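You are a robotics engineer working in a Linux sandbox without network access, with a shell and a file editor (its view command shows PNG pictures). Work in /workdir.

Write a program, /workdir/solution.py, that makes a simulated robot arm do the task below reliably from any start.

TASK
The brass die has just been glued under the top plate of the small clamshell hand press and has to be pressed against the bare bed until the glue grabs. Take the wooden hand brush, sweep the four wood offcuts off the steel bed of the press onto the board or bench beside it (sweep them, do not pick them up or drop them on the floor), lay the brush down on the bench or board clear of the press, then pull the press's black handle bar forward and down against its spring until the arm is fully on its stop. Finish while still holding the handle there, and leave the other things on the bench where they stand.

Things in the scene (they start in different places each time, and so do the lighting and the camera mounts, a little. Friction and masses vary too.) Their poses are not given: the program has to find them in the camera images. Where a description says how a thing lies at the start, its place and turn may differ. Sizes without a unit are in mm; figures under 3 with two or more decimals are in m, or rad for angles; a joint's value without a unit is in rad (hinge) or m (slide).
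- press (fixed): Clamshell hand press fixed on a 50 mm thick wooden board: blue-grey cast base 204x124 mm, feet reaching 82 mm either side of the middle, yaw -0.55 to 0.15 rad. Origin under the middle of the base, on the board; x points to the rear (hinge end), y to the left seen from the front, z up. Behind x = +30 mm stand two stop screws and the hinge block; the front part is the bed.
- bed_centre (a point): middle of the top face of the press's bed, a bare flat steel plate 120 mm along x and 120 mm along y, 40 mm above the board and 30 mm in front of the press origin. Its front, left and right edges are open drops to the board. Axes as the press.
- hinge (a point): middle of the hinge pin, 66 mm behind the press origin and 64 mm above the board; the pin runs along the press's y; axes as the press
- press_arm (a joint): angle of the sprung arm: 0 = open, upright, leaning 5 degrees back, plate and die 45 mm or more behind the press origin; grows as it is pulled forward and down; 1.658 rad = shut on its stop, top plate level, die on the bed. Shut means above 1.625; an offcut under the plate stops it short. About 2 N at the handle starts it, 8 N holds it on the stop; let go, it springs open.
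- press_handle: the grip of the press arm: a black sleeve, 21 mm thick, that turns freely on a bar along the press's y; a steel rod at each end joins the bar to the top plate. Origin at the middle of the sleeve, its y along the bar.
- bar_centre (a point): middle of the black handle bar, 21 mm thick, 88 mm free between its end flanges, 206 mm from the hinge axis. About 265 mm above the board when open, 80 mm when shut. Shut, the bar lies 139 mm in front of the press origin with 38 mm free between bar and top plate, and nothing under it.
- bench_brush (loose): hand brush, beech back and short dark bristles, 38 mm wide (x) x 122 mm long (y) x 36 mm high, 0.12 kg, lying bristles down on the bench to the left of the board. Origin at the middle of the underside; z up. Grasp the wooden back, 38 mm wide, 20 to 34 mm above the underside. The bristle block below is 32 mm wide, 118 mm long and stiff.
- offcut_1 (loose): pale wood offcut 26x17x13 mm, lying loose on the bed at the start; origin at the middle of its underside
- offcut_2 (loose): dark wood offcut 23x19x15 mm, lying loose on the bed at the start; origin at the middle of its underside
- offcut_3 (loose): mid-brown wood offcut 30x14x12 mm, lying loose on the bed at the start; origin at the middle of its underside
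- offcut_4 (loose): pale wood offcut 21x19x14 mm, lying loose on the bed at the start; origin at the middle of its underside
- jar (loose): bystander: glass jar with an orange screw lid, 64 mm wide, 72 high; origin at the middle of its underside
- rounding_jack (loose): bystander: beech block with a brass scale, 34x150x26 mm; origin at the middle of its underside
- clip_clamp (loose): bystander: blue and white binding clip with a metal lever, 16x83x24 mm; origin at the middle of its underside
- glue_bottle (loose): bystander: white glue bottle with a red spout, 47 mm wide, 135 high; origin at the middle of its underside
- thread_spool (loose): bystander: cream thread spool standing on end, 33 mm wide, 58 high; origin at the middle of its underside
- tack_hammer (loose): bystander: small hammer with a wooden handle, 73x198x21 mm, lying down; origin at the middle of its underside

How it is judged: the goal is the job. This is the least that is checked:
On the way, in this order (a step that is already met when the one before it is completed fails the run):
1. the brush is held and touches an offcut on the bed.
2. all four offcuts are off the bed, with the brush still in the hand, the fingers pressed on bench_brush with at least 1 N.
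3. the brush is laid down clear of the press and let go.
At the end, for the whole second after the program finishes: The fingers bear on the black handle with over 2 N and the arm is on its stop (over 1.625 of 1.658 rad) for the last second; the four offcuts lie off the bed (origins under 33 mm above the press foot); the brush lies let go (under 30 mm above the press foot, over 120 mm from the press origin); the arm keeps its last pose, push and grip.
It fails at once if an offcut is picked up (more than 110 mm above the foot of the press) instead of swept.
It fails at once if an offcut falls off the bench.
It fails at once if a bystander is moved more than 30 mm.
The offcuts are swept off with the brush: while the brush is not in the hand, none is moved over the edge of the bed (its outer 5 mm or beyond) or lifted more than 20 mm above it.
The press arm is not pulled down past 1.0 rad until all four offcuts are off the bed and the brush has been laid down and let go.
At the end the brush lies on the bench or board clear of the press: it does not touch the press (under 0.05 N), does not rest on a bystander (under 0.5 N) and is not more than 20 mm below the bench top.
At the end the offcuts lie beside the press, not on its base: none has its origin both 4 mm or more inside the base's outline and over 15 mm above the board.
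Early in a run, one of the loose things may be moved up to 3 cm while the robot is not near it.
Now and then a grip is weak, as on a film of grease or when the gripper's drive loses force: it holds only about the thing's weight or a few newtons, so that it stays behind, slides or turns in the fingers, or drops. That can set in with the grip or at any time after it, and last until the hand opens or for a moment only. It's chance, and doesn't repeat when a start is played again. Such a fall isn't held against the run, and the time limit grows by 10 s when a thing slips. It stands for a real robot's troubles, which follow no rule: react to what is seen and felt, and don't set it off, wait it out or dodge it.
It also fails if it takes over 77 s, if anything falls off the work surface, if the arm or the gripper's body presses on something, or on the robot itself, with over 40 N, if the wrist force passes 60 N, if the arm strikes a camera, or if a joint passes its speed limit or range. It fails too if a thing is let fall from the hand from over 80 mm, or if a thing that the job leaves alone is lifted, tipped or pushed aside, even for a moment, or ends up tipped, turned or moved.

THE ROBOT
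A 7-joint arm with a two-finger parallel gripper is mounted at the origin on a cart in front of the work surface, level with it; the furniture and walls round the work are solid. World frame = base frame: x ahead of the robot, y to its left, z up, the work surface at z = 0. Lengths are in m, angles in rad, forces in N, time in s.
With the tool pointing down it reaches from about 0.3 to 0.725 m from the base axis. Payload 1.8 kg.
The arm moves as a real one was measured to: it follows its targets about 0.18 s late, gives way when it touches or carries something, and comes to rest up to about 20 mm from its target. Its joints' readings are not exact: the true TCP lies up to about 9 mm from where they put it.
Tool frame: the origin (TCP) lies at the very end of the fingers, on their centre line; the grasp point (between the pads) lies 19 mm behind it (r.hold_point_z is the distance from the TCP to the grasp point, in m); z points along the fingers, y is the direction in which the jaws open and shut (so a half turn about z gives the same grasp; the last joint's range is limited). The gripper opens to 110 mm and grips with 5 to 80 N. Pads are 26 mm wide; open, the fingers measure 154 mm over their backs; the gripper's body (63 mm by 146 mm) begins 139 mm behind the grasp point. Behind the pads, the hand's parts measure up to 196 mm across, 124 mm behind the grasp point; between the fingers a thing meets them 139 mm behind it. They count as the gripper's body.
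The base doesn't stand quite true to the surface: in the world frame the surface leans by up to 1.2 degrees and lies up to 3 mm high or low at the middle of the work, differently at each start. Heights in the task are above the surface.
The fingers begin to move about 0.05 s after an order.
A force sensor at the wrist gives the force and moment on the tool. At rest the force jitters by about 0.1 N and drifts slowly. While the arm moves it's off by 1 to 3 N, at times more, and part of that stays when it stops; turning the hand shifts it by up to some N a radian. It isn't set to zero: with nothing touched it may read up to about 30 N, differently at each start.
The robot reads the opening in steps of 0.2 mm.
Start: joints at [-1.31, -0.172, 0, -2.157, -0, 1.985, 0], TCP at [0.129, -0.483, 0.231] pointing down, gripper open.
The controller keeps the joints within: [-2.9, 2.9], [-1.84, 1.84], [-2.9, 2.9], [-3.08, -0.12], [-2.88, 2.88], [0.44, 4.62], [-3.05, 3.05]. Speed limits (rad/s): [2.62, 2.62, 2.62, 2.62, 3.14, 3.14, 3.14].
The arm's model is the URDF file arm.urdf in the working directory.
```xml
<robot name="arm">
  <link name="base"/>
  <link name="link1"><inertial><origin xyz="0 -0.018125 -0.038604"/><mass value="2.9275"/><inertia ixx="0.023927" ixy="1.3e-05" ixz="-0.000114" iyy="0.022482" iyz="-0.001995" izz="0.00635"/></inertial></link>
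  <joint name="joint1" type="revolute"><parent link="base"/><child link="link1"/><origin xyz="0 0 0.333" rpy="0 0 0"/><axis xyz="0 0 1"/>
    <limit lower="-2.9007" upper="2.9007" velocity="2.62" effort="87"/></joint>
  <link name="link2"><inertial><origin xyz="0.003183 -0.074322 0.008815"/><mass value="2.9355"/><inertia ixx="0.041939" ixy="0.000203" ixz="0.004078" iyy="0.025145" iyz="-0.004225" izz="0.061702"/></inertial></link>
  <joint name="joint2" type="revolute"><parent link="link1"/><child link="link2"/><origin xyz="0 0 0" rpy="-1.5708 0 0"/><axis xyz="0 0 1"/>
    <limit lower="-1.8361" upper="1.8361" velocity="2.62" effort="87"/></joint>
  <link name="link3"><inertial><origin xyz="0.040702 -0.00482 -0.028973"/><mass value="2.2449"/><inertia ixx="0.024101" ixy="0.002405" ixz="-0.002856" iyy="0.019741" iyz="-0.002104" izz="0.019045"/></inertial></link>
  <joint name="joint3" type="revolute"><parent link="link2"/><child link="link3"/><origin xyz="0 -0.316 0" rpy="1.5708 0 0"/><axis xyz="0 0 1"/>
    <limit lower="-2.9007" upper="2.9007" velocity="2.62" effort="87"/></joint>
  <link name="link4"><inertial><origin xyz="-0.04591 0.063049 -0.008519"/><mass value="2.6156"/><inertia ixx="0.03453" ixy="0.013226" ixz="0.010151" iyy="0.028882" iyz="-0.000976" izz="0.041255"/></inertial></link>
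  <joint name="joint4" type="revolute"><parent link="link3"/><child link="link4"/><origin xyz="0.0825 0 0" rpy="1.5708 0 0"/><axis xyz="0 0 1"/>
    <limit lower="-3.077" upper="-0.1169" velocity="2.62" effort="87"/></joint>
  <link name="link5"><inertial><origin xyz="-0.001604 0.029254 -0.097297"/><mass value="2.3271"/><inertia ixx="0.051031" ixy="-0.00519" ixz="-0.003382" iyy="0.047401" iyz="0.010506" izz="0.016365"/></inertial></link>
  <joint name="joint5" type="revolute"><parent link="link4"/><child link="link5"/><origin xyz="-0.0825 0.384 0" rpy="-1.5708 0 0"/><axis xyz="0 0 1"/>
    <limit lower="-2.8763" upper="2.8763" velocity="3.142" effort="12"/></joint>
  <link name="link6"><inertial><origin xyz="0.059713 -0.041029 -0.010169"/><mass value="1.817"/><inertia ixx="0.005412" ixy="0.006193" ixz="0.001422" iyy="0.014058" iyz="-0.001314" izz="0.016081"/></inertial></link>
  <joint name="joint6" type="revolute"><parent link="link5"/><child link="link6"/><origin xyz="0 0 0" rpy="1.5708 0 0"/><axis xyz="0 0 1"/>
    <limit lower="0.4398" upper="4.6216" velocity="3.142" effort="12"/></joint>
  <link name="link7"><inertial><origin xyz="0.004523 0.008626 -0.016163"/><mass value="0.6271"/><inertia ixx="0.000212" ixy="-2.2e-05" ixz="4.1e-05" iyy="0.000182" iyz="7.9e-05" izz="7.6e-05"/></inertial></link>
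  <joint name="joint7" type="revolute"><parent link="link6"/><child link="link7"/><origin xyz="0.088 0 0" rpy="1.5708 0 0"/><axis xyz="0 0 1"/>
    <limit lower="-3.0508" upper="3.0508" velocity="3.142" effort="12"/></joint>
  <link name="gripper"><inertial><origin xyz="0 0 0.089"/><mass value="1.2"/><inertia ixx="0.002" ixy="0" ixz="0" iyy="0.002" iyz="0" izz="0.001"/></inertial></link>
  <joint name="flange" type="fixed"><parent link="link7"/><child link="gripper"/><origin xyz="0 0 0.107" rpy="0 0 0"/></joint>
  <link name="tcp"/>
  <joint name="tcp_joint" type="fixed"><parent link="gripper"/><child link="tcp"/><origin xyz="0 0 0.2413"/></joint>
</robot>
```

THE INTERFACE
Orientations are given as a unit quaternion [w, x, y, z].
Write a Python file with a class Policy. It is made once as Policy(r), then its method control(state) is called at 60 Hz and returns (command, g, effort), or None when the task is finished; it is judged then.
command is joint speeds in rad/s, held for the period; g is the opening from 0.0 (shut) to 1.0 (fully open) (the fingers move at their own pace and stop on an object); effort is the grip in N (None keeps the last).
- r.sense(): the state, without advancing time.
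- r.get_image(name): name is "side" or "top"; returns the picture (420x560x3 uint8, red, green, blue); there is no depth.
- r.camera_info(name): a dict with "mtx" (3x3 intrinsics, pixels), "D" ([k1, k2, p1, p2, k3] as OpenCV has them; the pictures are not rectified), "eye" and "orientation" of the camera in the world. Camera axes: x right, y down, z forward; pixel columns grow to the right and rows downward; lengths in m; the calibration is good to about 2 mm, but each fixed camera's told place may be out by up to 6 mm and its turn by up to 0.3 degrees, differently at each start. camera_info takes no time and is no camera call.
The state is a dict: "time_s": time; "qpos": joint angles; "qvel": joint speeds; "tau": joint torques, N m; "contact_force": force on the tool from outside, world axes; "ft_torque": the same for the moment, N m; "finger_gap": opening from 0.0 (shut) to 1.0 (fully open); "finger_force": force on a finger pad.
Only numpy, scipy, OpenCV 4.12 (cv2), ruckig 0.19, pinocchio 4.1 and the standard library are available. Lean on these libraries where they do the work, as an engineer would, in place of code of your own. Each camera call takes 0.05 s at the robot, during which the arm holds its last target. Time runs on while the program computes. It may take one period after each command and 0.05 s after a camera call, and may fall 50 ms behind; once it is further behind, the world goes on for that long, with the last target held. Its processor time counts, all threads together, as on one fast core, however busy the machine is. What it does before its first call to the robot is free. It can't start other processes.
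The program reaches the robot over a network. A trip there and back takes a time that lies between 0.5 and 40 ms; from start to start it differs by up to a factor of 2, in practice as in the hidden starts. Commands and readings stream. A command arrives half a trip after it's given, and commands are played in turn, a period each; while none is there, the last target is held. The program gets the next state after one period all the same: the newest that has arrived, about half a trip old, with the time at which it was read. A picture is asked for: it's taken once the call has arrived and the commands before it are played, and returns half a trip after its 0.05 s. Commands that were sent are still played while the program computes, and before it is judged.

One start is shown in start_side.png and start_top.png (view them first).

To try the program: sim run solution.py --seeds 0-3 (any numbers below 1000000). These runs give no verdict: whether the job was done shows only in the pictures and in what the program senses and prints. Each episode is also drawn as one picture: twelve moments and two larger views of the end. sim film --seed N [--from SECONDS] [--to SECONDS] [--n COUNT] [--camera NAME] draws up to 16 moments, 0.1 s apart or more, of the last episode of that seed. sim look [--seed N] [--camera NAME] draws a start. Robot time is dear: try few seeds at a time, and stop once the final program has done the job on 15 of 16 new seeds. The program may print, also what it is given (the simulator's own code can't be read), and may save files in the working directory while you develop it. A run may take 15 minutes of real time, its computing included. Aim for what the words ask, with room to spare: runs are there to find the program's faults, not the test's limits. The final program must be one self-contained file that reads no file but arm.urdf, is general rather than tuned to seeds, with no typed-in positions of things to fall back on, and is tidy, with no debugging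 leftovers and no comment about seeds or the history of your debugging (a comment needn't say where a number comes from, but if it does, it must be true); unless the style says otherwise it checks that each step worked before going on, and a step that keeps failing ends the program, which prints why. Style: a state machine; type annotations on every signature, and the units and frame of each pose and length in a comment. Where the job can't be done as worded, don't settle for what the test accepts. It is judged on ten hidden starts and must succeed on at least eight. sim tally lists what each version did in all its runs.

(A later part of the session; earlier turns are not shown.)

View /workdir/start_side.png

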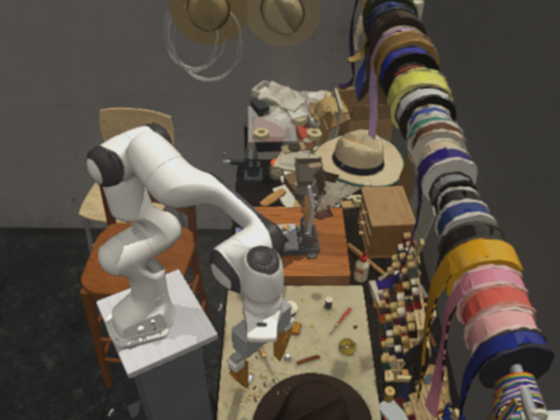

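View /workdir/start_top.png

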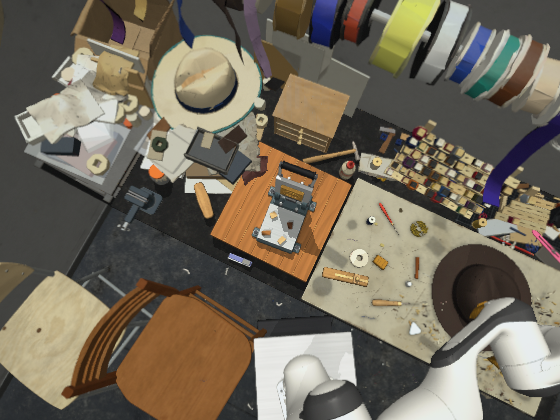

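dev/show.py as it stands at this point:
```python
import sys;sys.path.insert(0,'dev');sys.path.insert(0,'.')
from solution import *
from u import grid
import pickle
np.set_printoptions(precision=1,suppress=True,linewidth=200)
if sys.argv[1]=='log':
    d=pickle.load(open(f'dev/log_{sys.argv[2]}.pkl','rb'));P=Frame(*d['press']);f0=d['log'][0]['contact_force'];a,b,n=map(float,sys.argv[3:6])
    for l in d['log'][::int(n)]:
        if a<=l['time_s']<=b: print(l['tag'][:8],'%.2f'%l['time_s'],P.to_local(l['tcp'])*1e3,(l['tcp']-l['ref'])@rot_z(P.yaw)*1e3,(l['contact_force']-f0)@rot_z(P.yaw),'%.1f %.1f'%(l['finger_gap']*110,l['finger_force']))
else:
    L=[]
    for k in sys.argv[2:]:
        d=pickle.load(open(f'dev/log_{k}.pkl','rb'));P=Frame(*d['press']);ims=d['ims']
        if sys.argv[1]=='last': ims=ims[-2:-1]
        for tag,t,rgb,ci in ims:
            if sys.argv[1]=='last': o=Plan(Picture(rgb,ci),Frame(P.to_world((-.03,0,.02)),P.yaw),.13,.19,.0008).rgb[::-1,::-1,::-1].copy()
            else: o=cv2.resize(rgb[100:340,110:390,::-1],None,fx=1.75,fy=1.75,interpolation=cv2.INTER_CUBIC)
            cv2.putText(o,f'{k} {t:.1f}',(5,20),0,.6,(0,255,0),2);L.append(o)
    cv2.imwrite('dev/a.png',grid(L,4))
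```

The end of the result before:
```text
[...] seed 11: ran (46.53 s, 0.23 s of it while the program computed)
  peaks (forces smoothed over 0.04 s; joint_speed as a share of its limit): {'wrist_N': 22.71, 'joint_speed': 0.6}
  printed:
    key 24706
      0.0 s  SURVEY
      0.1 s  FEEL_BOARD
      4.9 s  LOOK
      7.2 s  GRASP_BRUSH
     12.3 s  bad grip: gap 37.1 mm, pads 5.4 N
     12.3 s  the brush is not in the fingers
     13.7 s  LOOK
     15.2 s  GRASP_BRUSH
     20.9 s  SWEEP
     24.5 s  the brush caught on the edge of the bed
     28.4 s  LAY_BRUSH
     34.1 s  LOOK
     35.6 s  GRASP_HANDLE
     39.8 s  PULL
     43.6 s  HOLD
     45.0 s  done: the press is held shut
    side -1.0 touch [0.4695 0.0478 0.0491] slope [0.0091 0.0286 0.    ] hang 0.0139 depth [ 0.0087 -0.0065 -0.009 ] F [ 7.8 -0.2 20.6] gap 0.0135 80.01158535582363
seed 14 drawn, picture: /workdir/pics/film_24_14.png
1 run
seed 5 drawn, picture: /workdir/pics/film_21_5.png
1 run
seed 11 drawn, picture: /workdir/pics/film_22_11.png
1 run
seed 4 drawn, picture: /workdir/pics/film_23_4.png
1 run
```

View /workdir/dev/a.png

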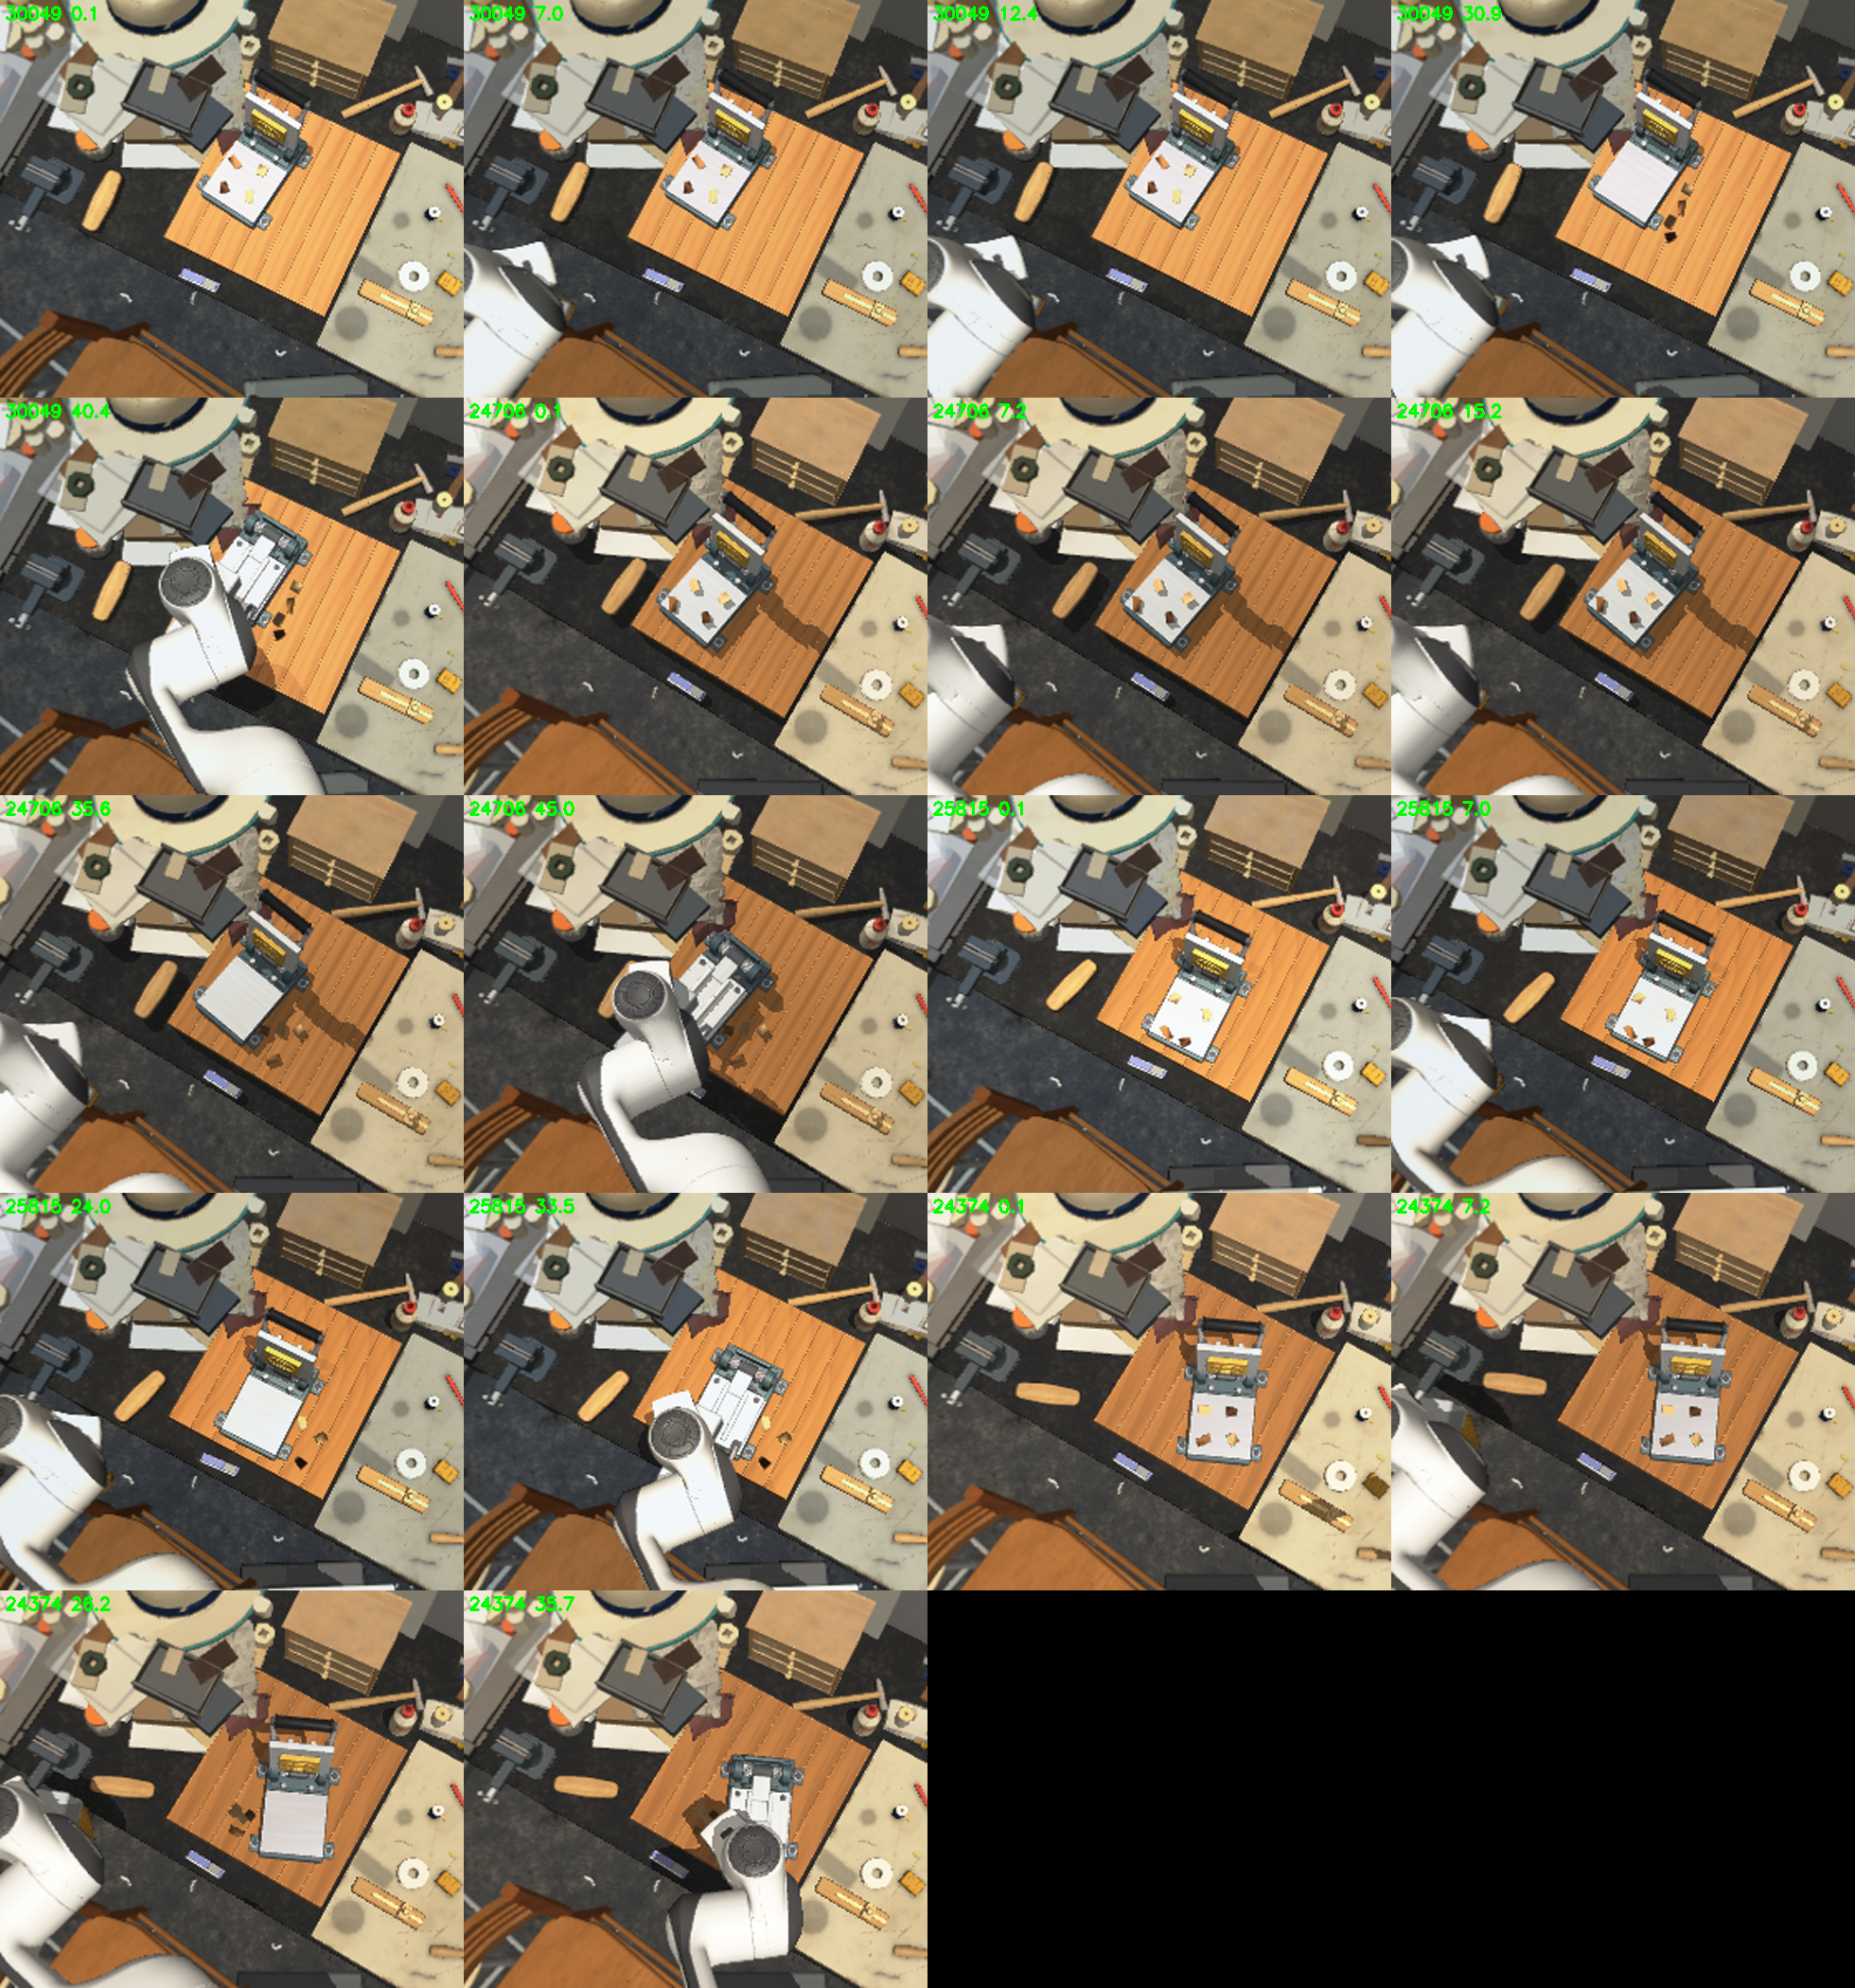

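```bash
cd /workdir; python3 dev/show.py log 30049 8.5 10.2 5; echo; python3 dev/show.py log 30049 17 24 12; echo;  python3 dev/show.py log 24706 9.5 12.6 10; echo; python3 dev/show.py log 24706 18 28 10; echo; python3 dev/show.py log 24706 37.5 46 12;  python3 dev/show.py last 30049 24706 25815 24374
```

View /workdir/dev/a.png

```text
GRASP_BR 8.50 [-193.6  229.7   78.5] [-0.3 -0.5  2.9] [-0.6 -0.4  1.2] 82.0 0.0
GRASP_BR 8.58 [-193.7  229.5   68.8] [-0.4 -0.7  4. ] [ 0.7 -1.3  0.5] 82.0 0.0
GRASP_BR 8.67 [-193.6  229.8   55.3] [-0.3 -0.4  3.4] [1.6 1.5 0.5] 82.0 0.0
GRASP_BR 8.75 [-193.6  229.8   40.5] [-0.3 -0.4  1.3] [ 0.7  0.5 -1.5] 82.0 0.0
GRASP_BR 8.83 [-193.7  229.6   28.2] [-0.4 -0.6 -1. ] [ 0.1  1.3 -1.9] 82.0 0.0
GRASP_BR 8.92 [-193.6  229.7   21.4] [-0.4 -0.5 -2.2] [ 0.6  0.8 -1.7] 82.0 0.0
GRASP_BR 9.00 [-193.5  230.    20.3] [-0.3 -0.2 -1.7] [ 1.1  0.6 -0.4] 82.0 0.0
GRASP_BR 9.08 [-193.4  230.5   21.6] [-0.1  0.3 -0.4] [1.  0.  0.8] 82.0 0.0
GRASP_BR 9.17 [-193.3  230.8   22.5] [0.  0.6 0.5] [0.7 0.2 0.9] 82.0 0.0
GRASP_BR 9.25 [-193.3  230.7   22.4] [-0.   0.5  1. ] [1.  0.4 0.4] 82.0 0.0
GRASP_BR 9.33 [-193.4  230.2   21.5] [-0.2  0.1  2. ] [0.8 0.5 1. ] 82.0 0.0
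GRASP_BR 9.42 [-193.6  229.9   19.1] [-0.3 -0.3  2.7] [0.4 0.8 0.6] 82.0 0.0
GRASP_BR 9.50 [-193.5  230.    15. ] [-0.3 -0.2  2.4] [1.  0.2 0.3] 82.0 0.0
GRASP_BR 9.58 [-193.5  230.    10.3] [-0.3 -0.1  1.5] [1.2 0.3 0.9] 82.0 0.0
GRASP_BR 9.67 [-193.5  230.     5.7] [-0.2 -0.2  0.6] [1.3 0.7 0.7] 82.0 0.0
GRASP_BR 9.75 [-193.5  230.     1.7] [-0.3 -0.2  0.3] [1.  0.3 0.6] 82.0 0.0
GRASP_BR 9.83 [-193.5  230.1   -1.9] [-0.2 -0.1  0.5] [ 1.4  0.4 -0.1] 82.0 0.0
GRASP_BR 9.92 [-193.3  230.2   -4.4] [-0.1 -0.   1.8] [ 0.6 -4.1  6.8] 82.0 4.0
GRASP_BR 10.00 [-193.3  230.    -4.5] [ 0. -0.  0.] [-0.  -3.8  6.9] 82.0 3.6
GRASP_BR 10.08 [-193.2  230.3   -3.6] [0.1 0.2 0.5] [ 0.1 -2.7  0.8] 82.0 1.5
GRASP_BR 10.17 [-193.1  230.3   -2.2] [ 0.2  0.3 -0.6] [ 0.8  0.2 -0.4] 82.0 0.0

GRASP_BR 17.15 [-191.5  224.3  -31.6] [ 0.5  0.  -0.1] [0.8 0.2 0.5] 34.7 59.6
SWEEP 17.35 [-191.5  224.3  -31.6] [ 0.5  0.  -0.3] [0.7 0.  0.3] 34.7 59.6
SWEEP 17.55 [-191.7  223.7  -25.7] [ 0.2 -0.6 -5.1] [ 0.1  0.4 -2.4] 34.7 59.6
SWEEP 17.75 [-191.5  224.5    5.5] [ 0.5  0.2 -4.8] [ 2.8  1.7 -1.1] 34.7 59.6
SWEEP 17.95 [-191.5  224.3   49.2] [ 0.4  0.  -0.6] [ 1.2  1.6 -0.5] 34.7 59.6
SWEEP 18.15 [-191.9  223.5   78.6] [-0.1 -0.6 -0.8] [1.2 0.7 0.4] 34.7 59.6
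SWEEP 18.35 [-187.3  219.2   86.7] [-3.2  2.4 -2.1] [ 0.4  0.2 -1.8] 34.7 59.6
SWEEP 18.55 [-163.3  198.7   87.1] [-2.2  3.3 -1.8] [-0.8 -0.3 -1.1] 34.7 59.6
SWEEP 18.75 [-126.6  164.3   88.9] [-0.4  1.7 -0. ] [ 0.9  0.8 -0.6] 34.7 59.6
SWEEP 18.95 [-90.8 128.6  89.1] [-2.3  1.1  0.2] [ 1.7 -0.6 -1.1] 34.7 59.6
SWEEP 19.15 [-66.1 102.9  88. ] [-7.2  3.1 -0.9] [ 1.4  0.6 -1.4] 34.7 59.7
SWEEP 19.35 [-43.7  86.1  89. ] [0.5 0.  0. ] [ 1.2 -0.1  0. ] 34.7 59.7
SWEEP 19.55 [-41.   83.9  89.1] [ 1.  -0.1  0.2] [ 0.7  0.4 -1.1] 34.7 59.7
SWEEP 19.75 [-42.8  84.7  87.9] [-1.4  0.7  1.2] [ 0.3 -0.2 -0.9] 34.7 59.7
SWEEP 19.95 [-41.5  85.6  85. ] [-2.2  1.6  6.4] [-1.7 -0.4  5.4] 34.7 59.6
SWEEP 20.15 [-39.7  85.9  83.2] [-3.   1.9 14.9] [-3.7 -1.3 12.2] 34.7 59.7
SWEEP 20.35 [-37.4  82.7  75.1] [-2.2 -1.3 12.7] [ 0.3 -0.6  2.4] 34.7 59.9
SWEEP 20.55 [-34.3  80.5  51.6] [  0.7  -3.5 -10.2] [ 2.  -0.1 -0.2] 34.7 59.9
SWEEP 20.75 [-34.2  80.6  51.9] [ 0.8 -3.4 -9.9] [ 0.  -1.6 -4.9] 34.7 59.9
SWEEP 20.95 [-34.4  80.6  53.2] [ 0.6 -3.4 -8.5] [-0.1 -2.1 -4.9] 34.7 59.9
SWEEP 21.15 [-34.6  80.7  55.8] [ 0.4 -3.3 -5.9] [-0.5 -2.8 -2.6] 34.7 59.9
SWEEP 21.35 [-34.5  80.9  59.7] [ 0.5 -3.1 -2. ] [-0.  -3.7 -1.6] 34.7 59.9
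SWEEP 21.55 [-34.5  80.9  60.1] [ 0.5 -2.6 -1.7] [ 0.  -3.4 -2. ] 34.7 59.9
SWEEP 21.75 [-34.5  78.   63.5] [0.5 6.5 1.7] [-0.1  1.3 -1.3] 34.7 59.9
SWEEP 21.95 [-34.5  57.7  65.1] [0.5 6.2 3.3] [-0.5  0.   0.8] 34.7 59.9
SWEEP 22.15 [-33.8  33.3  63. ] [1.2 1.8 1.1] [ 1.   1.  -1.5] 34.7 59.9
SWEEP 22.35 [-34.7  14.8  62.9] [0.3 3.3 1. ] [ 1.5  1.3 -2.1] 34.7 59.9
SWEEP 22.55 [-35.2  -5.1  63.2] [-0.2  3.4  1.3] [ 0.9  1.2 -1.3] 34.7 59.9
SWEEP 22.75 [-34.4 -26.4  63.1] [0.6 2.1 1.1] [-0.7  0.1  0.1] 34.7 59.9
SWEEP 22.95 [-34.9 -46.5  62.8] [0.1 2.  0.8] [ 1.3  0.7 -2. ] 34.7 60.0
SWEEP 23.15 [-35.1 -66.4  62.7] [-0.1  2.1  0.6] [ 0.7  0.5 -1.5] 34.7 60.0
SWEEP 23.35 [-34.9 -83.5  62.8] [ 0.1 -0.1  0.7] [ 0.6  0.3 -1.1] 34.7 60.0
LAY_BRUS 23.55 [-35.4 -85.8  62.9] [-0.4 -0.8  0.8] [ 0.6  0.5 -1.1] 34.7 60.0
LAY_BRUS 23.75 [-34.1 -84.6  68.2] [ 0.9  0.4 -2.8] [ 0.6  0.4 -1.8] 34.7 60.0
LAY_BRUS 23.95 [-34.4 -85.   87.2] [ 0.6 -0.   0.1] [ 1.5 -0.2 -0.9] 34.7 60.0

GRASP_BR 9.61 [-126.9  165.1   18.8] [ 0.3 -0.3  2.5] [0.2 0.1 0.7] 81.0 0.0
GRASP_BR 9.78 [-126.9  164.9   10. ] [ 0.2 -0.5  1.2] [0.1 0.1 0.2] 81.0 0.0
GRASP_BR 9.94 [-126.8  165.3    1.8] [ 0.4 -0.1  0.5] [ 0.1 -0.2  1. ] 81.0 0.0
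GRASP_BR 10.11 [-126.8  165.4   -5. ] [0.4 0.  1.2] [0.5 1.1 0.6] 81.0 0.0
GRASP_BR 10.28 [-126.8  165.4  -12. ] [0.4 0.  1.6] [1.3 0.2 0.8] 81.0 0.0
GRASP_BR 10.44 [-126.8  165.3  -20. ] [ 0.3 -0.1  1.2] [-0.5  0.6  0.7] 81.0 0.0
GRASP_BR 10.61 [-126.7  165.4  -27.8] [ 0.4 -0.   0.8] [0.2 0.3 0.1] 81.0 0.0
GRASP_BR 10.78 [-126.7  165.5  -35.2] [0.5 0.1 0.9] [ 0.1 -0.4 -0.2] 81.0 0.0
GRASP_BR 10.94 [-126.7  165.5  -42.5] [0.5 0.1 1.1] [ 0.8  0.3 -0.3] 81.0 0.0
GRASP_BR 11.11 [-126.7  165.6  -50.1] [0.5 0.2 1.1] [-0.2 -0.2  0.4] 81.0 0.3
GRASP_BR 11.28 [-126.5  166.1  -50.6] [0.2 0.3 0.3] [-0.  -1.5  4.5] 81.0 2.7
GRASP_BR 11.44 [-126.2  166.9  -43.2] [ 0.8  1.4 -1.8] [-0.3 -0.7 -0.5] 81.0 0.0
GRASP_BR 11.61 [-126.6  165.7  -37.7] [0.5 0.3 0.6] [ 0.5  0.6 -0. ] 81.0 0.0
GRASP_BR 11.78 [-126.7  165.6  -37.8] [0.5 0.2 0.5] [0.4 0.3 0.2] 64.1 0.0
GRASP_BR 11.94 [-126.7  165.7  -37.7] [0.4 0.3 0.5] [0.3 0.3 0.9] 34.7 59.6
GRASP_BR 12.11 [-126.7  165.7  -37.7] [0.4 0.3 0.6] [0.4 0.4 0.5] 36.8 6.8
GRASP_BR 12.28 [-126.7  165.7  -37.7] [0.4 0.3 0.6] [0.3 0.3 0.3] 37.1 5.4
GRASP_BR 12.44 [-126.7  165.7  -37.7] [0.4 0.3 0.6] [ 0.4  0.3 -0.1] 43.9 0.0

GRASP_BR 18.01 [-123.8  152.6    0.4] [ 0.3 -0.1  0.6] [ 0.9 -0.6 -0.1] 76.0 0.0
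GRASP_BR 18.18 [-123.7  152.7   -6.3] [0.3 0.  1.3] [ 0.2 -0.1  0.4] 76.0 0.0
GRASP_BR 18.34 [-123.8  152.7  -13.6] [ 0.3 -0.   1.5] [ 0.7 -0.1  0.3] 76.0 0.0
GRASP_BR 18.51 [-123.8  152.6  -21.6] [ 0.3 -0.1  1. ] [ 0.  -0.3 -0.2] 76.0 0.0
GRASP_BR 18.68 [-123.7  152.9  -29.2] [0.4 0.2 0.9] [-0.   0.5  0.7] 76.0 0.5
GRASP_BR 18.84 [-123.   154.8  -34.1] [1.  2.1 3.6] [-0.1  1.2  3.5] 76.0 1.0
GRASP_BR 19.01 [-123.   156.5  -38.5] [1.1 3.8 6.7] [-0.8  2.   4.9] 76.0 1.9
GRASP_BR 19.18 [-123.1  158.4  -43.4] [-0.1  0.7 -1.8] [-0.6  3.4 11. ] 76.0 4.2
GRASP_BR 19.34 [-123.7  157.5  -37.3] [-0.2  2.1 -1.7] [ 0.5  0.6 -0.8] 76.0 0.1
GRASP_BR 19.51 [-125.1  154.   -26.1] [-1.   1.3  2.5] [ 0.  -0.3  1.3] 76.0 0.0
GRASP_BR 19.68 [-125.7  152.4  -27. ] [-1.6 -0.3  1.6] [0.6 0.1 0.3] 76.0 0.0
GRASP_BR 19.84 [-125.7  152.3  -27.5] [-1.7 -0.4  1.1] [0.5 0.  0.2] 76.0 0.1
GRASP_BR 20.01 [-125.6  152.3  -27.5] [-1.5 -0.4  1.1] [0.5 0.1 0.2] 76.0 0.1
GRASP_BR 20.18 [-125.4  152.2  -27.5] [-1.4 -0.5  1.1] [0.6 0.1 0.1] 76.0 0.1
GRASP_BR 20.34 [-125.2  152.4  -27.5] [-1.2 -0.3  1.1] [0.3 0.2 0.1] 76.0 0.1
GRASP_BR 20.51 [-125.1  152.3  -27.7] [-1.  -0.4  0.9] [0.3 0.2 0.2] 76.0 0.1
GRASP_BR 20.68 [-125.   152.2  -27.8] [-0.9 -0.5  0.8] [0.4 0.7 1.2] 32.5 59.8
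GRASP_BR 20.84 [-124.9  152.2  -27.8] [-0.8 -0.5  0.8] [ 0.1 -0.   1.4] 31.9 59.6
SWEEP 21.01 [-124.9  152.2  -27.8] [-0.9 -0.5  0.8] [ 0.1 -0.1  1.4] 31.9 59.6
SWEEP 21.18 [-124.8  152.5  -27.1] [-0.7 -0.2 -2.6] [ 0.8 -0.2 -1.4] 31.9 59.6
SWEEP 21.34 [-124.2  153.8  -16.3] [-0.1  1.1 -9.6] [ 0.9 -0.6 -2.8] 31.9 59.6
SWEEP 21.51 [-124.3  153.4   14.9] [-0.2  0.7 -8. ] [ 1.5 -1.8 -3.4] 31.9 59.6
SWEEP 21.68 [-124.1  153.6   53.5] [-0.1  0.9 -1.1] [-0.6 -0.8 -0.2] 31.9 59.6
SWEEP 21.84 [-124.5  152.4   78. ] [-0.7 -0.1  0.7] [-0.1 -1.1  1.2] 31.9 59.6
SWEEP 22.01 [-119.2  148.3   83.8] [-1.8  0.8 -1.9] [-2.   0.2 -0.3] 31.9 59.6
SWEEP 22.18 [-101.3  135.8   82.6] [-1.6  2.3 -3.5] [0.  0.2 0.3] 31.9 59.6
SWEEP 22.34 [-76.2 116.6  84.6] [-0.4  1.9 -1.4] [-0.5  0.8 -2.2] 31.9 59.6
SWEEP 22.51 [-54.6  97.7  86.8] [ 0.  -0.3  0.8] [ 1.9 -0.1 -0.8] 31.9 59.6
SWEEP 22.68 [-43.8  87.8  86.4] [-0.2 -1.4  0.4] [ 1.1 -1.3 -1.3] 31.9 59.6
SWEEP 22.84 [-42.9  86.8  86. ] [-0.9 -1.2 -0.1] [ 0.4  0.6 -1. ] 31.9 59.6
SWEEP 23.01 [-42.6  87.3  85.6] [-0.7 -0.7  1.1] [-0.   0.   0.2] 31.9 59.6
SWEEP 23.18 [-41.8  88.6  80.2] [-0.1  0.6  1.7] [-0.2  0.3 -0.7] 31.9 59.6
SWEEP 23.34 [-42.   88.3  70. ] [-0.7  0.3 -0.2] [ 0.   1.1 -0.6] 31.9 59.6
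SWEEP 23.51 [-41.9  88.4  62.7] [-0.9  0.4 -1. ] [-0.4  0.5 -1.9] 31.9 59.6
SWEEP 23.68 [-41.8  88.7  61.5] [-0.8  0.7 -0.2] [ 0.   0.3 -0.7] 31.9 59.6
SWEEP 23.84 [-41.8  88.7  61.5] [-0.8  0.7 -0.2] [ 0.2  0.2 -0.7] 31.9 59.6
SWEEP 24.01 [-41.8  88.7  61.5] [-0.8  0.7 -0.2] [ 0.1  0.3 -0.9] 31.9 59.6
SWEEP 24.18 [-41.6  88.6  61.5] [-0.6  0.6 -0.1] [ 0.   0.1 -1. ] 31.9 59.6
SWEEP 24.34 [-41.3  87.8  61.5] [-0.3  1.8 -0.1] [-0.2  0.9 -1.1] 31.9 59.6
SWEEP 24.51 [-38.3  84.6  62.6] [0. 0. 0.] [-1.5  8.1 -0.7] 31.9 59.5
SWEEP 24.68 [-39.4  68.   64.1] [ -1.  -16.9   1.4] [-0.5 -4.4 -1.1] 31.9 59.6
SWEEP 24.84 [-38.9  82.7  65.8] [ 0.2 -6.1  2.5] [ 0.2 -1.5  0.3] 31.9 59.6
SWEEP 25.01 [-42.2 100.2  60.6] [-2.   5.1 -3.7] [-0.5 -1.7 -1.2] 31.9 59.5
SWEEP 25.18 [-42.6  99.6  58.3] [-1.7  0.4 -6.6] [ 0.8 -0.3 -1.6] 31.9 59.6
SWEEP 25.34 [-40.1  99.9  63.1] [ 0.9  0.3 -1.8] [ 0.6 -2.2 -1.5] 31.9 59.6
SWEEP 25.51 [-39.5 100.1  65.9] [1.5 0.5 1. ] [ 0.3 -1.3 -1. ] 31.9 59.5
SWEEP 25.68 [-39.7  99.6  65.4] [1.3 0.  0.5] [ 0.3  0.  -0.9] 31.9 59.6
SWEEP 25.84 [-39.7  99.6  65.4] [1.3 0.  0.5] [ 0.3 -0.1 -0.7] 31.9 59.6
SWEEP 26.01 [-39.7  99.6  65.4] [1.3 0.  0.5] [ 0.3 -0.1 -0.8] 31.9 59.6
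SWEEP 26.18 [-39.7  99.6  65.4] [1.3 0.  0.5] [ 0.3 -0.1 -0.6] 31.9 59.6
SWEEP 26.34 [-39.8  99.5  65.3] [1.2 0.4 0.4] [ 0.7  0.3 -0.5] 31.9 59.6
SWEEP 26.51 [-42.2  92.7  64. ] [-1.2  2.5 -0.6] [ 0.8  1.2 -0.3] 31.9 59.6
SWEEP 26.68 [-42.2  76.3  63.7] [-1.2  2.5 -0.6] [ 0.6 -0.6 -0.7] 31.9 59.6
SWEEP 26.84 [-40.9  57.2  64.2] [0.1 0.2 0.5] [-0.4 -0.2 -1.2] 31.9 59.6
SWEEP 27.01 [-41.3  40.7  63.8] [-0.3  0.3  0.5] [ 0.4  1.  -0.7] 31.9 59.6
SWEEP 27.18 [-41.8  25.8  63.3] [-0.8  2.1  0.5] [ 1.   1.2 -0.6] 31.9 59.6
SWEEP 27.34 [-41.4   9.2  63.2] [-0.4  2.1  0.9] [ 0.3 -0.1 -1.1] 31.9 59.6
SWEEP 27.51 [-40.7  -8.   63.2] [0.3 1.6 1.3] [-0.  -0.5 -0.3] 31.9 59.6
SWEEP 27.68 [-40.8 -24.3  63.1] [0.2 1.9 1.7] [0.6 0.3 0.5] 31.9 59.6
SWEEP 27.84 [-41.  -40.4  63. ] [-0.   2.5  2. ] [ 0.1 -0.3  1.6] 31.9 59.9

GRASP_HA 37.60 [ 48.4  16.5 313.1] [-2.9  0.5  1.5] [ 0.1  0.9 -0.3] 64.1 0.0
GRASP_HA 37.80 [ 82.1   1.6 298.2] [ 2.7 -1.2 -1.7] [ 1.7  0.9 -0.7] 64.1 0.0
GRASP_HA 38.00 [ 86.8   0.2 296.5] [ 1.5  0.2 -0.9] [-0.8  0.5  0. ] 64.1 0.0
GRASP_HA 38.20 [ 86.    1.  298.1] [0.4 1.  1.2] [-0.4  0.9  0.4] 64.1 0.0
GRASP_HA 38.40 [ 86.5  -0.3 291.6] [-2.2 -0.3  2. ] [-0.6  0.8  0.7] 64.1 0.0
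GRASP_HA 38.60 [ 91.9   0.2 278.6] [-1.4  0.2  0.1] [0.1 1.7 0.2] 64.1 0.0
GRASP_HA 38.80 [ 96.6   0.5 267.4] [-1.4  0.5  0. ] [-0.9  1.1  0.5] 64.1 0.0
GRASP_HA 39.00 [101.    0.6 257.6] [-1.5  0.6  0.9] [0.5 0.3 0. ] 64.1 0.0
GRASP_HA 39.20 [103.3   0.3 252.2] [-0.8  0.3 -0.7] [-0.2  0.8 -0.3] 64.1 0.0
GRASP_HA 39.40 [103.3   0.3 252.2] [-0.8  0.3 -0.7] [-0.5  0.9  0.4] 64.1 0.0
GRASP_HA 39.60 [106.1   0.2 255.2] [2.  0.2 2.4] [2.1 2.  1.3] 13.6 80.1
GRASP_HA 39.80 [106.1   0.2 255.2] [2.  0.2 2.3] [1.5 1.5 0.7] 13.5 80.0
PULL 40.00 [106.4   0.5 255.3] [-0.6  0.5  2.9] [ 0.3 -0.7  0.1] 13.5 80.0
PULL 40.20 [106.5   0.4 255.2] [0.8 0.4 2.6] [1.6 1.  0.5] 13.5 80.0
PULL 40.40 [104.1   0.5 255.4] [3.2 0.5 2. ] [2.  0.4 0.5] 13.5 80.0
PULL 40.60 [ 94.9   0.5 256. ] [3.5 0.5 1.5] [2.8 1.5 0.7] 13.5 80.0
PULL 40.80 [ 79.4   0.6 256. ] [2.9 0.6 0.6] [ 2.3 -0.7 -0.5] 13.5 80.0
PULL 41.00 [ 59.6   0.6 254.4] [ 3.4  0.6 -0.5] [2.1 1.1 0.6] 13.5 80.0
PULL 41.20 [ 35.5   0.7 249.7] [ 4.5  0.7 -1.8] [ 3.2  1.7 -0.6] 13.5 80.0
PULL 41.40 [  7.5   0.7 240.4] [ 5.2  0.7 -3.2] [ 5.   1.  -2.1] 13.5 80.0
PULL 41.60 [-21.    0.7 226.2] [ 6.8  0.7 -4.2] [ 6.9  2.3 -1.6] 13.5 80.0
PULL 41.80 [-47.7   0.7 207.8] [ 9.2  0.7 -4.2] [ 6.6  1.3 -2.2] 13.5 80.0
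PULL 42.00 [-71.3   0.6 186.2] [11.5  0.6 -3.2] [ 6.5  2.4 -0.3] 13.5 80.0
PULL 42.20 [-90.8   0.6 162.5] [12.8  0.6 -1.9] [7.3 2.  1.6] 13.5 80.0
PULL 42.40 [-105.4    0.8  138.8] [13.4  0.8 -0.4] [7.6 2.2 3.8] 13.5 80.0
PULL 42.60 [-115.3    0.9  116.7] [13.3  0.9  0.5] [7.1 0.6 5.2] 13.5 80.1
PULL 42.80 [-121.3    1.1   97.9] [13.   1.1  1.1] [4.8 1.9 5.8] 13.5 80.1
PULL 43.00 [-124.5    1.2   83.8] [12.7  1.2  1.6] [3.1 0.6 7.2] 13.5 80.0
PULL 43.20 [-126.     1.3   74.6] [12.4  1.3  1.8] [3.1 1.4 7.2] 13.5 80.0
PULL 43.40 [-126.6    1.3   69.9] [12.3  1.3  1.9] [2.6 1.4 7.5] 13.5 80.0
PULL 43.60 [-126.7    1.3   69. ] [12.3  1.3  2.4] [2.8 1.7 7.5] 13.5 80.0
HOLD 43.80 [-126.7    1.3   68.9] [12.3  1.3  2.4] [2.9 1.9 7.5] 13.5 80.0
HOLD 44.00 [-127.     1.    67.4] [12.   1.   0.9] [4.  4.5 7.4] 13.5 80.0
HOLD 44.20 [-127.7    0.8   60.6] [11.3  0.8 -5.8] [4.9 6.2 7.7] 13.5 80.0
HOLD 44.40 [-127.9    0.8   58.3] [11.1  0.8 -8.2] [ 3.8  3.4 17.2] 13.5 80.0
HOLD 44.60 [-128.     0.6   58.1] [11.   0.6 -8.4] [ 4.8  5.2 17.8] 13.5 80.0
HOLD 44.80 [-128.1    0.5   57.7] [10.9  0.5 -8.7] [ 5.5  5.8 20. ] 13.5 80.0
HOLD 45.00 [-128.2    0.5   57.5] [10.8  0.5 -9. ] [ 5.7  5.7 21.1] 13.5 80.0
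```

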